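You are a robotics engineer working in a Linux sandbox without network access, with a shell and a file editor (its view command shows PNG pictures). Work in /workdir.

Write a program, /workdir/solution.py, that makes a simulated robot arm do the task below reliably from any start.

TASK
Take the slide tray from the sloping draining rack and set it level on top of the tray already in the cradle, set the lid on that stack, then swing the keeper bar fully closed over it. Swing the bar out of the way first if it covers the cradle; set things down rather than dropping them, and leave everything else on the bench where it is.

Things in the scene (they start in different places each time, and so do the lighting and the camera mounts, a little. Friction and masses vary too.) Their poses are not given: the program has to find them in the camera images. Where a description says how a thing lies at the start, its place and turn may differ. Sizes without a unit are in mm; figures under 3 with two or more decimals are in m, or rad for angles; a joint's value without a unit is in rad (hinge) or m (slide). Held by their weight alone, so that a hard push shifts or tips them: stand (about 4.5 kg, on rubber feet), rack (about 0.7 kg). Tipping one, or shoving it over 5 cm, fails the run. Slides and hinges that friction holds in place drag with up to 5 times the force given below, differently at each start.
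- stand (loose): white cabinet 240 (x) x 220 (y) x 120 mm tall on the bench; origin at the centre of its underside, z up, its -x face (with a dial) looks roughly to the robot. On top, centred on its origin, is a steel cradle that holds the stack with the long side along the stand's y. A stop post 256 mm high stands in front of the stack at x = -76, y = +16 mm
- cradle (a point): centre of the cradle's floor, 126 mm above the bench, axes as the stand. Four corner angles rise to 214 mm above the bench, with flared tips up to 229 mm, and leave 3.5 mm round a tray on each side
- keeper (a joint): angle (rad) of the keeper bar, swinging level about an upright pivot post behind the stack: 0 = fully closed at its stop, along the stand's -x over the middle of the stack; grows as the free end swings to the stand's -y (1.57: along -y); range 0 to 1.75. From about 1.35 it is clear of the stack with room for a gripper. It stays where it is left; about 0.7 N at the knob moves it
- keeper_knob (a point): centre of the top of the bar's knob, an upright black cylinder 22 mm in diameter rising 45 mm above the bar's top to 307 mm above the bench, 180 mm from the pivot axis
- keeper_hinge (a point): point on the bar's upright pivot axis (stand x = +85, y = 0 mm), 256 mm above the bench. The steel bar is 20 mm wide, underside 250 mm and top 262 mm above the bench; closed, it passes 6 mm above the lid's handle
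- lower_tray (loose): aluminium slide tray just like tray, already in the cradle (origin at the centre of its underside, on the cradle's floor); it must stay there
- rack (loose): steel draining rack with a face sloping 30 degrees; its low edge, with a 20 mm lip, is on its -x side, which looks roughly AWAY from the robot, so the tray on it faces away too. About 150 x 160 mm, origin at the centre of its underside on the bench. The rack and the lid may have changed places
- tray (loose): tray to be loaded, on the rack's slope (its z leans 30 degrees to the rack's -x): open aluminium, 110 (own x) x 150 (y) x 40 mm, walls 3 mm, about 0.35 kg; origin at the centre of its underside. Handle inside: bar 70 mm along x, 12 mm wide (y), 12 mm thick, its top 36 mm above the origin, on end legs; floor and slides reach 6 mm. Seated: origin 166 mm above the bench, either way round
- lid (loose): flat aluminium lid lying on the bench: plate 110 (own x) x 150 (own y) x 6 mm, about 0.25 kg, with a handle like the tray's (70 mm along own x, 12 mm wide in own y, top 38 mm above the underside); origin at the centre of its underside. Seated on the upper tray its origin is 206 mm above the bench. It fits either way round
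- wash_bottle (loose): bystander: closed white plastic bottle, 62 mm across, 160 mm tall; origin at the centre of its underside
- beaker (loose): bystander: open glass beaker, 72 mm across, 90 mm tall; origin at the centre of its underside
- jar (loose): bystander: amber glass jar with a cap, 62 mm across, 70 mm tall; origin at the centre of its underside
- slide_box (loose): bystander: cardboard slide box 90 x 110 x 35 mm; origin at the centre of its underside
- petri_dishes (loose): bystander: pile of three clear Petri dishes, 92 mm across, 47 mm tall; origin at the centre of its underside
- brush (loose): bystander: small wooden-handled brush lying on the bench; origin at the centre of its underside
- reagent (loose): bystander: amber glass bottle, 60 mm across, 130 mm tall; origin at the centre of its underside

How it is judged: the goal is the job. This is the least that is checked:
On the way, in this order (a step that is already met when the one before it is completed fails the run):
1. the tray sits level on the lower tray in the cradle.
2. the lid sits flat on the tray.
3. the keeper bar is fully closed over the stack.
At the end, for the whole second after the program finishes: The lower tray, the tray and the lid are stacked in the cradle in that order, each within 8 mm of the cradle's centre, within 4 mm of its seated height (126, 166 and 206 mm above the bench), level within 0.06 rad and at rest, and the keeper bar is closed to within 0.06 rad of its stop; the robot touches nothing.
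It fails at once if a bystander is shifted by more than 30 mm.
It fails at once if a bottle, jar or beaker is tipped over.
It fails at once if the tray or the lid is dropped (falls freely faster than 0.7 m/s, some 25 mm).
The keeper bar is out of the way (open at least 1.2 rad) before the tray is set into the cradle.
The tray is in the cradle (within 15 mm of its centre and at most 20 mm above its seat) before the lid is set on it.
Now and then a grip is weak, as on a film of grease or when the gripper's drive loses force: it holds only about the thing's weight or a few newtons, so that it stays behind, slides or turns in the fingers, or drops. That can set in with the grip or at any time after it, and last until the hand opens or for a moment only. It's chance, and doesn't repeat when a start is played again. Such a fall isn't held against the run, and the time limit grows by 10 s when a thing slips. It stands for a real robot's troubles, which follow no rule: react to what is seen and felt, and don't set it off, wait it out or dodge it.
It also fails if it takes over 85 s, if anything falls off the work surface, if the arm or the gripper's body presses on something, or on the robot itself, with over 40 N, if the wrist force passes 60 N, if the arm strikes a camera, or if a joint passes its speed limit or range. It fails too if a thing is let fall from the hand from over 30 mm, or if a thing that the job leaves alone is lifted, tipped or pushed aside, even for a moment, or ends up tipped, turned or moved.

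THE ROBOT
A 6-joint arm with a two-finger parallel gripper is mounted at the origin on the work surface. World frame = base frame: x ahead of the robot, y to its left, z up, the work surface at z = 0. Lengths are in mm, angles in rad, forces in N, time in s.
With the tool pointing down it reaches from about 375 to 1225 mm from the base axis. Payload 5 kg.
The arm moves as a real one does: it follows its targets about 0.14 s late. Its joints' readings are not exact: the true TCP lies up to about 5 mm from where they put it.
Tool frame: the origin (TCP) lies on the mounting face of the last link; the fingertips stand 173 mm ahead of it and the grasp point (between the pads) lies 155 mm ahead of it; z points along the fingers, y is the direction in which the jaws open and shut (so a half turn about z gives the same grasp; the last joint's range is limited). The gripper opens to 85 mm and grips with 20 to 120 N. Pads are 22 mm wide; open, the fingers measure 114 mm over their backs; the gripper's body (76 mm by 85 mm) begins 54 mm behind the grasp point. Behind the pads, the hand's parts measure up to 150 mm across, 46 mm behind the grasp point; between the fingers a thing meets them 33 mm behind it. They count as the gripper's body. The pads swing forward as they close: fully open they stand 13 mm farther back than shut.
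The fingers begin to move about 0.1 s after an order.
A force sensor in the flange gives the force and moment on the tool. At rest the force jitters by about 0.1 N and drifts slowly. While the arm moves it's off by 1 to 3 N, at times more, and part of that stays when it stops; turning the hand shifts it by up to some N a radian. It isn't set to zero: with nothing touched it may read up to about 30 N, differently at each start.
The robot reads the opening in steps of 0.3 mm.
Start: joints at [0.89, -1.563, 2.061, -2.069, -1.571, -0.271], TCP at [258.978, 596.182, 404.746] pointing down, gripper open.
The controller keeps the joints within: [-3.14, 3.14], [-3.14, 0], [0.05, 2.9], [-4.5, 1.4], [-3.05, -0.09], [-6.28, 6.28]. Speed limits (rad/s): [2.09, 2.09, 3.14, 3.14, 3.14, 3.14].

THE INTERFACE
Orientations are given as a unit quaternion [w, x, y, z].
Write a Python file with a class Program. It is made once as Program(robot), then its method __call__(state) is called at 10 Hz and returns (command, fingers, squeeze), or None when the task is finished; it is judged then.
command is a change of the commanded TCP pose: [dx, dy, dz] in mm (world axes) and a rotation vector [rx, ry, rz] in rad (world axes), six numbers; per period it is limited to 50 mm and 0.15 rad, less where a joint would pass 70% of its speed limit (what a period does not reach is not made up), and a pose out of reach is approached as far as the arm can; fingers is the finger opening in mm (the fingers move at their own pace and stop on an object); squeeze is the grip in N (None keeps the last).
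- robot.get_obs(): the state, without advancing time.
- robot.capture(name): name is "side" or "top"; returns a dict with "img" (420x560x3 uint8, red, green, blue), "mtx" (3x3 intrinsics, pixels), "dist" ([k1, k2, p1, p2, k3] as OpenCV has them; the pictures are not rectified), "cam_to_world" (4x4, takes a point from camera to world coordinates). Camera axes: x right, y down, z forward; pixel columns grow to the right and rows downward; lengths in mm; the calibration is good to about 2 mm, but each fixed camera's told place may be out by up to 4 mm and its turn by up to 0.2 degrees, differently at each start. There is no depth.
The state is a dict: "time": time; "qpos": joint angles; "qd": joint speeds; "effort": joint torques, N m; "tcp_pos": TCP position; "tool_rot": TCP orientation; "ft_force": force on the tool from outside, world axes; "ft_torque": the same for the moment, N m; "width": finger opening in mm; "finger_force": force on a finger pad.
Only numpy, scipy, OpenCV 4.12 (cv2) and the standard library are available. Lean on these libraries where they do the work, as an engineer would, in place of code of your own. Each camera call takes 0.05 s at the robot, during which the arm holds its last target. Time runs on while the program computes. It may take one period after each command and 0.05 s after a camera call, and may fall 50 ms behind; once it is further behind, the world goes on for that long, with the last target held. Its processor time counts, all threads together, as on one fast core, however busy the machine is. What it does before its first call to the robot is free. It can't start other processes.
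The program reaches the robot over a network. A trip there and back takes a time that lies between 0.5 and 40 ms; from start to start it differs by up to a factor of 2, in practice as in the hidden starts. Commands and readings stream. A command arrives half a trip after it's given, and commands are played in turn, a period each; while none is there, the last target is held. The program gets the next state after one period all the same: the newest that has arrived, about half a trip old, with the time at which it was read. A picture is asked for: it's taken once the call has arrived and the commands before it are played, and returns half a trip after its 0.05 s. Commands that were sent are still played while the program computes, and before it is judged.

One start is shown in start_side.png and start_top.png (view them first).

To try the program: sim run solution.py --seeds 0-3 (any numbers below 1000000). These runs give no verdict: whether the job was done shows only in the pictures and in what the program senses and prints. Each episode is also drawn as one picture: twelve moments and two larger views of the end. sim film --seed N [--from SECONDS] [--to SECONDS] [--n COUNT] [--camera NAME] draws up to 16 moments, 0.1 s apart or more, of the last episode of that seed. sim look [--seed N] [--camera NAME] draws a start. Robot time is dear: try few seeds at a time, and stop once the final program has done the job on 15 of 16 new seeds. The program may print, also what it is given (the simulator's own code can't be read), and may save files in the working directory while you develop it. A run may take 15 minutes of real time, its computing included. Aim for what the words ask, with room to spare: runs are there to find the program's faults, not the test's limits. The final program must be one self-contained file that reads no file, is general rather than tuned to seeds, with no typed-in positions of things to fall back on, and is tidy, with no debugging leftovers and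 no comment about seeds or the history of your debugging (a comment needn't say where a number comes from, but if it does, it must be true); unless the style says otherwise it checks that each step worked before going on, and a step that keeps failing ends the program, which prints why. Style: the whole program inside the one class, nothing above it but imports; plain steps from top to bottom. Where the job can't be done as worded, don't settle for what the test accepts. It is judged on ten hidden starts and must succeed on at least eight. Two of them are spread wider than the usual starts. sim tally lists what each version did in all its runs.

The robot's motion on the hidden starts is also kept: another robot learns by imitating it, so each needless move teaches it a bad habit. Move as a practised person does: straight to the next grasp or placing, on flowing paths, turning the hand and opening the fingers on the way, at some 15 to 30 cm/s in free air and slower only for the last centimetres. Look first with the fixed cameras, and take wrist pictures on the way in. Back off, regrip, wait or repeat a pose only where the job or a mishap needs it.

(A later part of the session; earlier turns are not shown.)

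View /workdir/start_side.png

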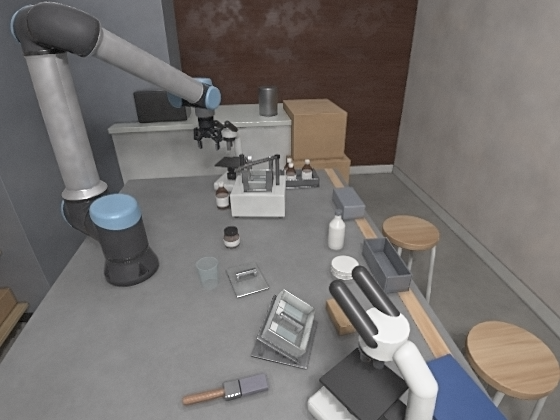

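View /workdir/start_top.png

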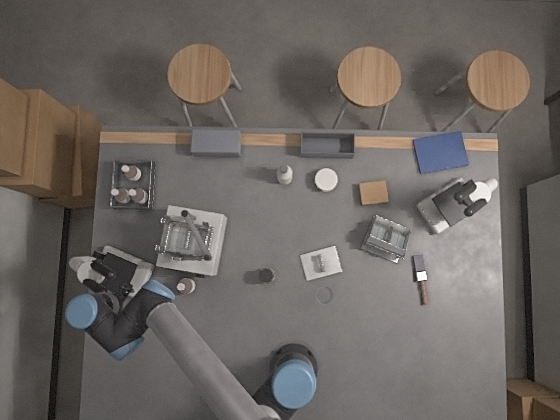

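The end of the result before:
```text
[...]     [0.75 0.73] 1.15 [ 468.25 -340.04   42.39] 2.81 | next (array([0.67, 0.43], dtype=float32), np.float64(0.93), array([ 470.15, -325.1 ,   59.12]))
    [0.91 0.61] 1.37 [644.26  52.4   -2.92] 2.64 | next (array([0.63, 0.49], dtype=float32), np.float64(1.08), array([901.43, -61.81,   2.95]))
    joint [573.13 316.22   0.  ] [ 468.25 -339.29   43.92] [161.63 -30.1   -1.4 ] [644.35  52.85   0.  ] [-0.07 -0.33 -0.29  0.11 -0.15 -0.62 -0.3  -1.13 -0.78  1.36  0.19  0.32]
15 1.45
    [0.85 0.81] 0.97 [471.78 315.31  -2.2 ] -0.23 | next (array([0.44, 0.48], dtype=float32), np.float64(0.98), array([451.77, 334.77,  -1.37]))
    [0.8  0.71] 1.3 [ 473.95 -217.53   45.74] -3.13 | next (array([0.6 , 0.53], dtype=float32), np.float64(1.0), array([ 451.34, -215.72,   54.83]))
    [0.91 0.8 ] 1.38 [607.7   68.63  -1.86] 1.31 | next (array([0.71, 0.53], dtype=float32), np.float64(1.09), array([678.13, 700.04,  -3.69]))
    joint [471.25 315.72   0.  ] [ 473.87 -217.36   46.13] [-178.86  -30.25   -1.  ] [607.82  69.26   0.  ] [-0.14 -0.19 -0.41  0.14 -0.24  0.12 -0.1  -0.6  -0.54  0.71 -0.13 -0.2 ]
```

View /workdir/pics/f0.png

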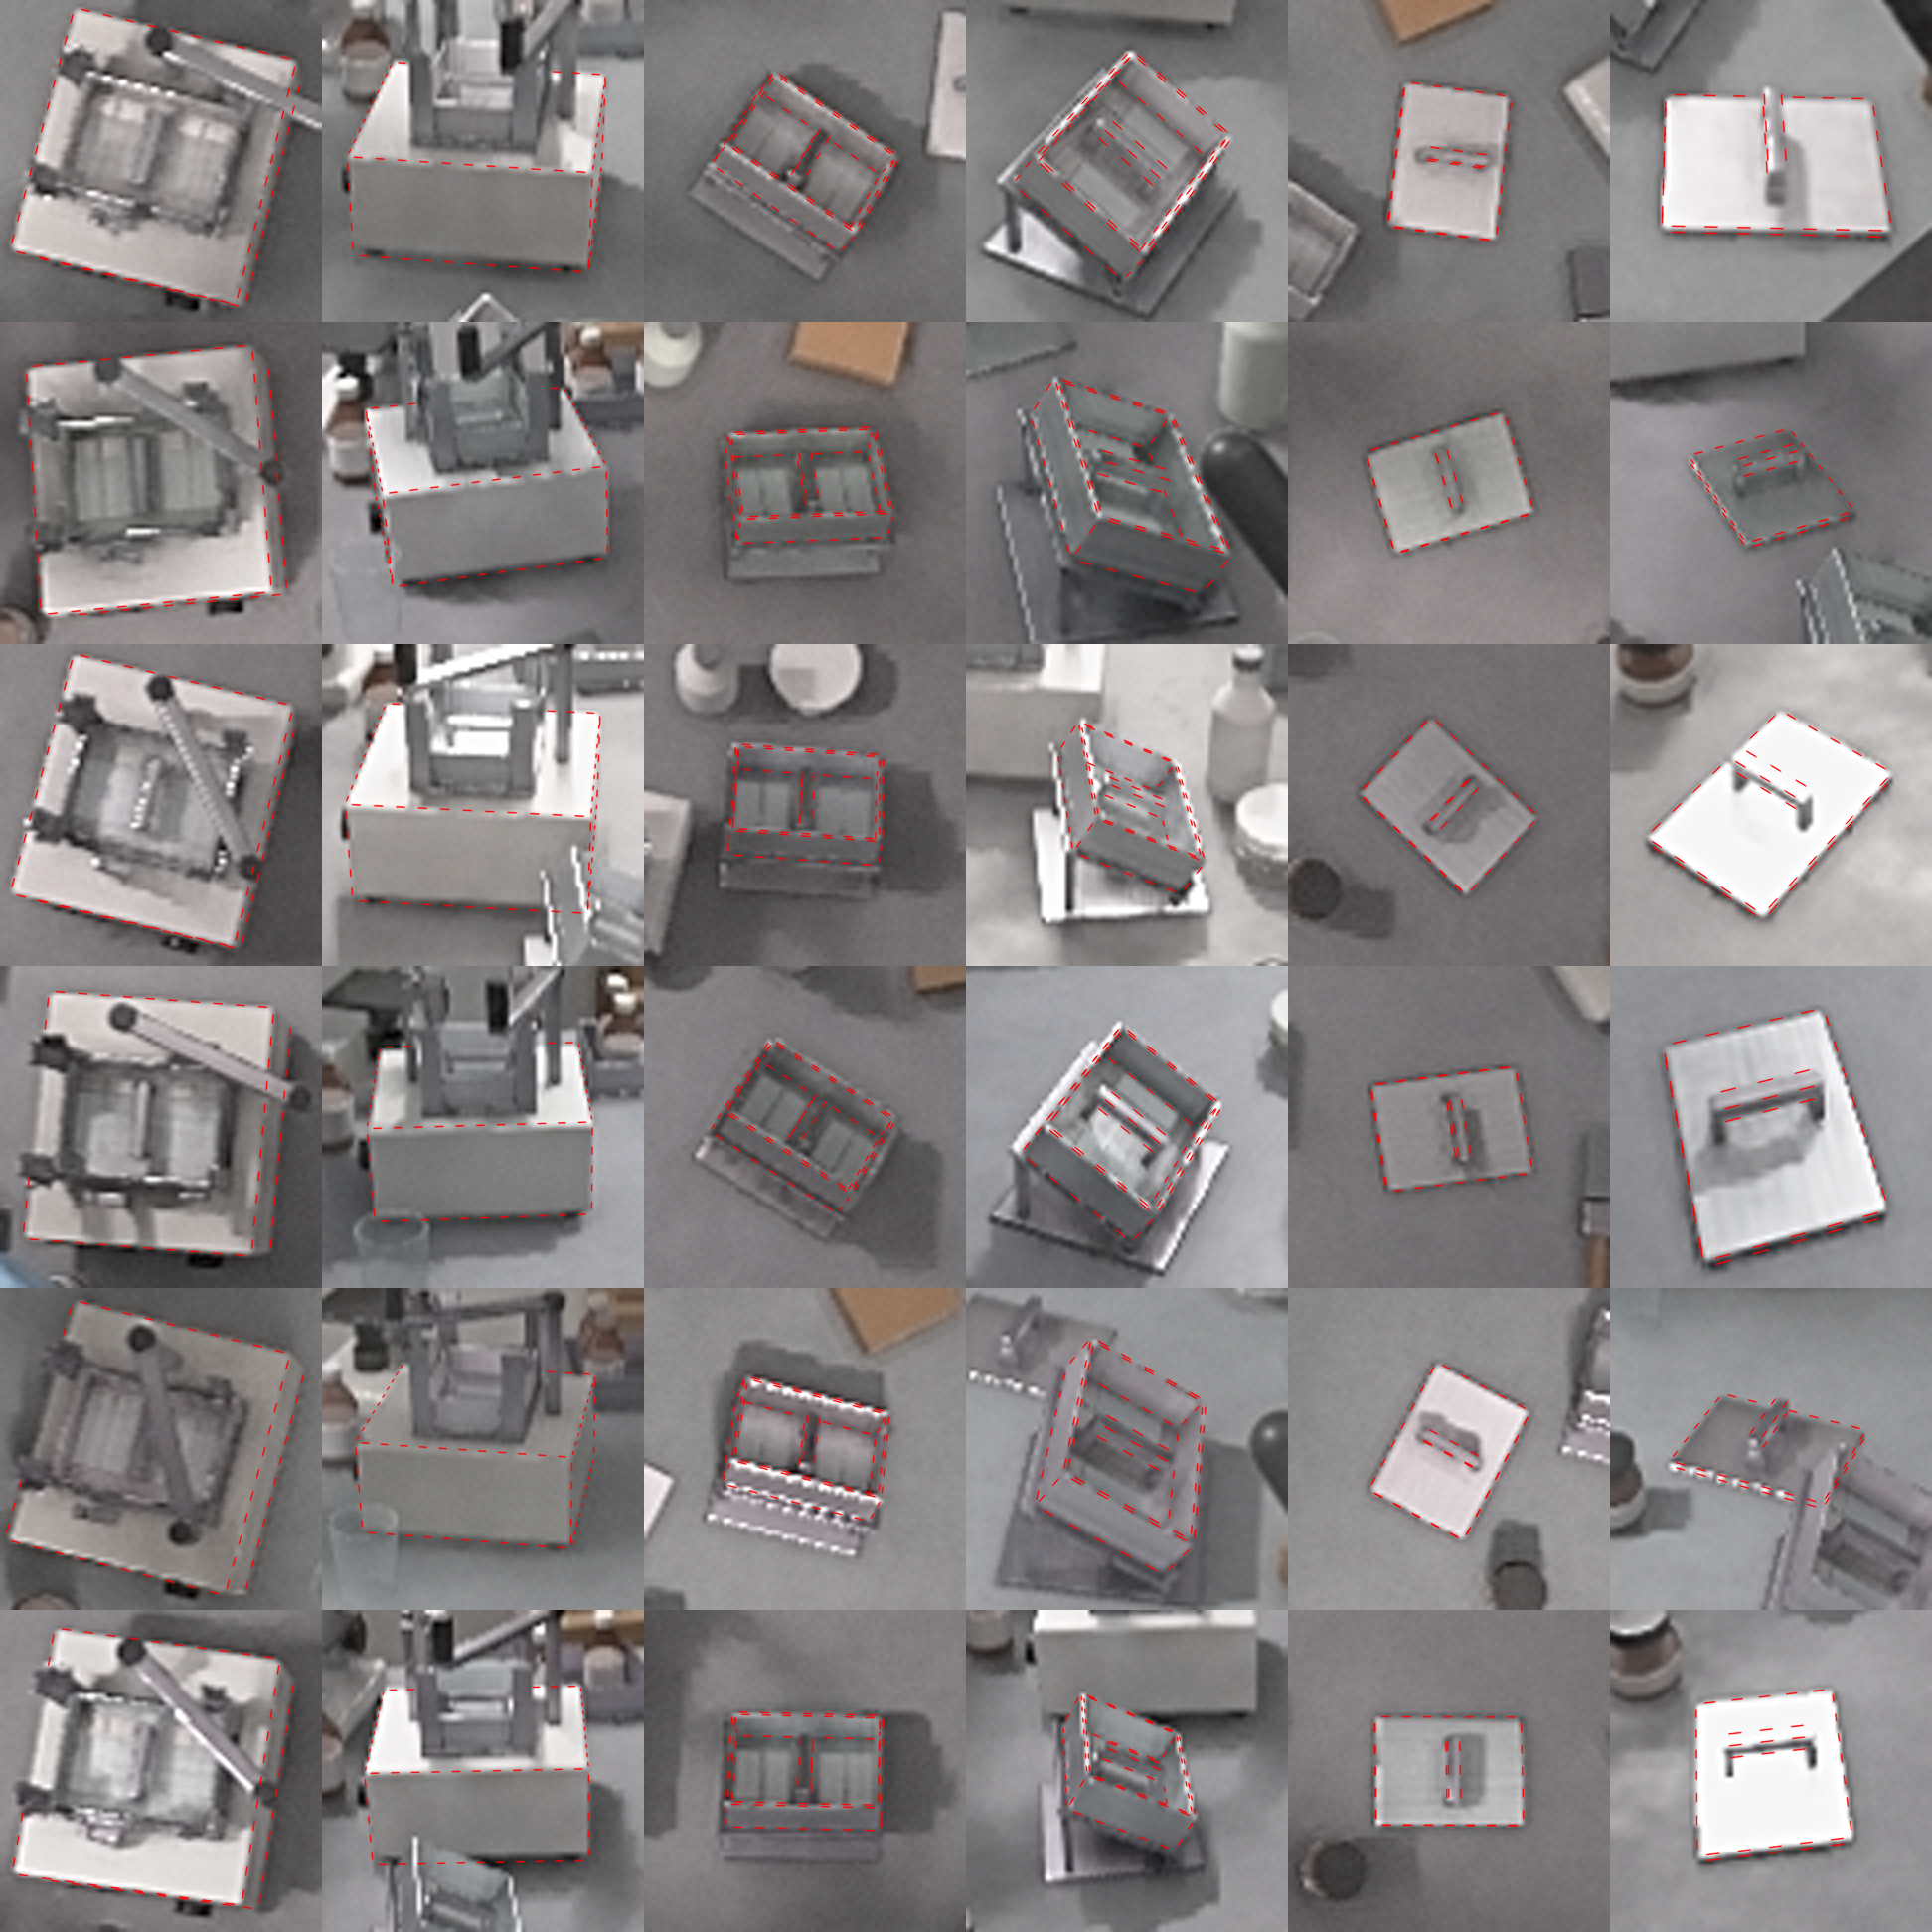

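```bash
cd /workdir; cat > mot.py <<'E'
import pickle
class Program(Vision):
    def __init__(self, robot):
        self.robot=robot; self.steps=self.job(); self.fingers=85.; self.squeeze=60.
        self.log=[]; self.shots=[]; self.tag=''
    def __call__(self, state):
        self.state=state
        out=next(self.steps,None)
        self.log.append(dict(state,tag=self.tag,target=self.target.copy(),hand=self.hand(),cmdw=self.fingers))
        if out is None:
            k=int(abs(self.shots[0]['top']['cam_to_world'][0][3])*1000); print('KEY',k)
            pickle.dump((self.log,self.shots,self.cameras,self.stand),open(f'/workdir/data/r_{k}.pkl','wb'))
        return out
    def look(self):
        d={n:self.robot.capture(n) for n in('top','side')}
        d['hand']=self.hand(); d['tag']=self.tag; self.shots.append(d)
        if len(self.shots)==1: self.load(d)
        else:
            for n in('top','side'): self.setimg(n,d[n])
    def hand(self):
        pose=np.eye(4)
        pose[:3,:3]=Rotation.from_quat(np.roll(self.state["tool_rot"],-1)).as_matrix()*[1,-1,-1]
        pose[:3,3]=self.state["tcp_pos"]-155*pose[:3,2]
        return pose
    def command(self,pose):
        shift=(pose-self.target)[:3]@[0,0,155,1]
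        turn=Rotation.from_matrix(pose[:3,:3]@self.target[:3,:3].T).as_rotvec()
        self.target=pose.copy()
        return np.r_[shift,turn],self.fingers,self.squeeze
    def hold(self,n):
        for _ in range(n): yield self.command(self.target)
    def path(self,*legs):
        poses=[self.target]+[l[0] for l in legs]
        turns=Rotation.from_matrix([p[:3,:3] for p in poses])
        knots=np.c_[[p[:3,3] for p in poses],turns.as_quat()]
        times=[0]
        for i,(_,speed) in enumerate(legs):
            if knots[i,3:]@knots[i+1,3:]<0: knots[i+1,3:]*=-1
            times.append(times[-1]+max(np.linalg.norm(knots[i+1,:3]-knots[i,:3])/speed,(turns[i+1]*turns[i].inv()).magnitude()/1.1,1e-3))
        ticks=np.linspace(0,times[-1],int(np.ceil(times[-1]/.1))+1)
        rows=np.array([np.convolve(np.pad(np.interp(ticks,times,c),4,'edge'),np.array([1,2,2,2,1])/8,'valid') for c in knots.T]).T
        for row in rows[1:]:
            p=self.pose(row[:3]); p[:3,:3]=Rotation.from_quat(row[3:]).as_matrix()
            yield p
    def move(self,*legs):
        for p in self.path(*legs): yield self.command(p)
    def nearer(self,pose):
        return pose if pose[:3,1]@self.target[:3,1]>0 else pose@self.pose(yaw=np.pi)
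    def at(self,pose,z):
        p=pose.copy(); p[2,3]=z; return p
    def bar(self,a): return self.stand@self.pose((85,0,0),a)
    def bar_angle(self):
        A=np.arange(0,1.76,.035); s=[self.match(self.BAR,self.bar(a)).mean() for a in A]
        p,=self.fit([(self.BAR,self.bar(A[np.argmax(s)]),(1,1,0,0,0,.1))],blurs=(1,.6))
        r=self.stand[:3,:3].T@p[:3,:3]; return np.arctan2(r[1,0],r[0,0])
    def swing(self,a0,a1):
        grip=self.pose((-180,0,292),np.pi/2)
        grip=np.linalg.inv(self.bar(a0))@self.nearer(self.bar(a0)@grip)
        g=self.bar(a0)@grip
        self.fingers=48; self.tag='toknob'
        legs=[(self.at(g,355),250),(g,120)]
        if a1<a0: legs.insert(0,(self.at(self.target,345),200))
        yield from self.move(*legs)
        self.fingers=24; self.tag='cage'
        yield from self.hold(3)
        self.tag='swing'
        end=max(a1,.06)
        yield from self.move(*[(self.bar(a)@grip,160) for a in np.linspace(a0,end,12)[1:]])
        if a1<a0:
            self.tag='stop'; f0=self.state['ft_force']
            for a in np.arange(end,-.08,-.008):
                yield self.command(self.bar(a)@grip)
                if -(self.state['ft_force']-f0)@self.stand[:3,1]>6: break
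            yield from self.hold(3)
        self.fingers=48
        yield from self.hold(2)
    def carry(self,pose,h,seat):
        g=self.nearer(pose@self.pose((0,0,h))); self.fingers=44; self.tag='reach'
        pre=g@self.pose((0,0,70))
        up=self.at(self.target,350)
        mid=self.at(pre,300); mid[:2,3]=.75*pre[:2,3]+.25*up[:2,3]
        yield from self.move((up,200),(mid,280),(pre,250),(g@self.pose((0,0,20)),150),(g,60))
        self.fingers=0; self.squeeze=60; self.tag='close'
        yield from self.hold(8)
        self.tag='carry'
        d=self.nearer(self.stand@self.pose((0,0,h)))
        mid=self.at(d,330+h); mid[:2,3]=self.stand[:2]@[20,-260,0,1]
        yield from self.move((self.at(g,g[2,3]+30),80),(self.at(g,220),250),(mid,250),(self.at(d,320+h),250),(self.at(d,265+h),150))
        self.tag='hover'
        yield from self.hold(3); self.look()
        yield from self.move((self.at(d,238+h),100))
        yield from self.hold(2); self.look()
        f0=self.state['ft_force']; self.tag='insert'
        for _ in range(90):
            f=self.state['ft_force']-f0; z=self.target[2,3]-h
            p=self.target.copy(); n=np.linalg.norm(f[:2])
            if n>2: p[:2,3]+=f[:2]/n*min(1,.15*(n-2))
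            if f[2]>6 and z<seat+8 or z<seat-8: break
            if f[2]<6: p[2,3]-=1 if z<seat+8 else 2.5
            yield self.command(p)
        self.tag='seated'; print('seat err',z-seat,'shift',(self.target-d)[:2,3])
        yield from self.hold(3)
        self.fingers=44; self.tag='release'
        yield from self.hold(5); self.look()
    def job(self):
        self.target=self.hand(); self.look(); v=self
        v.maps={n:v.edge_maps(n) for n in v.images}
        s=v.search(v.STAND,0,np.arange(-.7,.71,.1))[0][1]
        far=lambda g:np.linalg.norm(g-s[:2,3],axis=1)>170
        t=v.search(v.TRAY,50,np.pi+np.arange(-1.4,1.1,.17),-np.pi/6,keep=far)[0][1]
        l=v.search(v.LID,0,np.arange(0,np.pi,.175),keep=lambda g:far(g)&(np.linalg.norm(g-t[:2,3],axis=1)>110))[0][1]
        s[2,3]=0;l[2,3]=0
        s,t,l=v.fit([(v.STAND,s,(15,15,0,0,0,.2)),(v.TRAY,t,(15,15,10,.1,.1,.2)),(v.LID,l,(15,15,0,0,0,.2))],(2,2,2,.002,.002,.002))
        t=self.pose(t[:3,3],np.arctan2(-t[0,1],t[1,1]),-np.pi/6)
        self.stand=s; a=self.bar_angle(); print('bar',a)
        yield from self.swing(a,1.57)
        yield from self.carry(t,33,166)
        yield from self.carry(l,34,206)
        yield from self.swing(1.57,0)
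        yield from self.move((self.at(self.target,360),150)); self.tag='end'
        self.look(); print('bar',self.bar_angle())
E
cat vis.py mot.py > dev.py
cat > run.sh <<'E'
sim run $1 --seeds $2 > out.txt; grep -v KEY out.txt; awk '/^seed/{s=$2; sub(":","",s)} /KEY/{print "mv data/r_"$2".pkl data/run"s".pkl"}' out.txt | sh
E
time sh run.sh dev.py 0-2
```

```text
seed 0: ran (41.83 s, 1.18 s of it while the program computed)
  peaks (forces smoothed over 0.04 s; joint_speed as a share of its limit): {'wrist_N': 17.46, 'joint_speed': 0.39}
  printed:
    bar 1.3697936030389524
    seat err 0.0 shift [0. 0.]
    seat err 0.0 shift [0. 0.]
    bar 0.2352266962042491
seed 1: ran (43.31 s, 1.26 s of it while the program computed)
  peaks (forces smoothed over 0.04 s; joint_speed as a share of its limit): {'wrist_N': 21.32, 'joint_speed': 0.39}
  printed:
    bar 0.9186477962076681
    seat err -9.0 shift [0. 0.]
    seat err -9.0 shift [0. 0.]
    bar 0.9957715656677207
seed 2: ran (41.04 s, 1.16 s of it while the program computed)
  peaks (forces smoothed over 0.04 s; joint_speed as a share of its limit): {'wrist_N': 47.94, 'joint_speed': 0.39}
  printed:
    bar 0.7068019300636346
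    seat err 7.0 shift [-1.23048875 -2.45402411]
    seat err -1.0 shift [0. 0.]
    bar 0.10114411600990522
seed 0 drawn, picture: /workdir/pics/film_19_0.png
seed 1 drawn, picture: /workdir/pics/film_19_1.png
seed 2 drawn, picture: /workdir/pics/film_19_2.png
3 run

real	0m56.564s
user	0m0.042s
sys	0m0.024s
```

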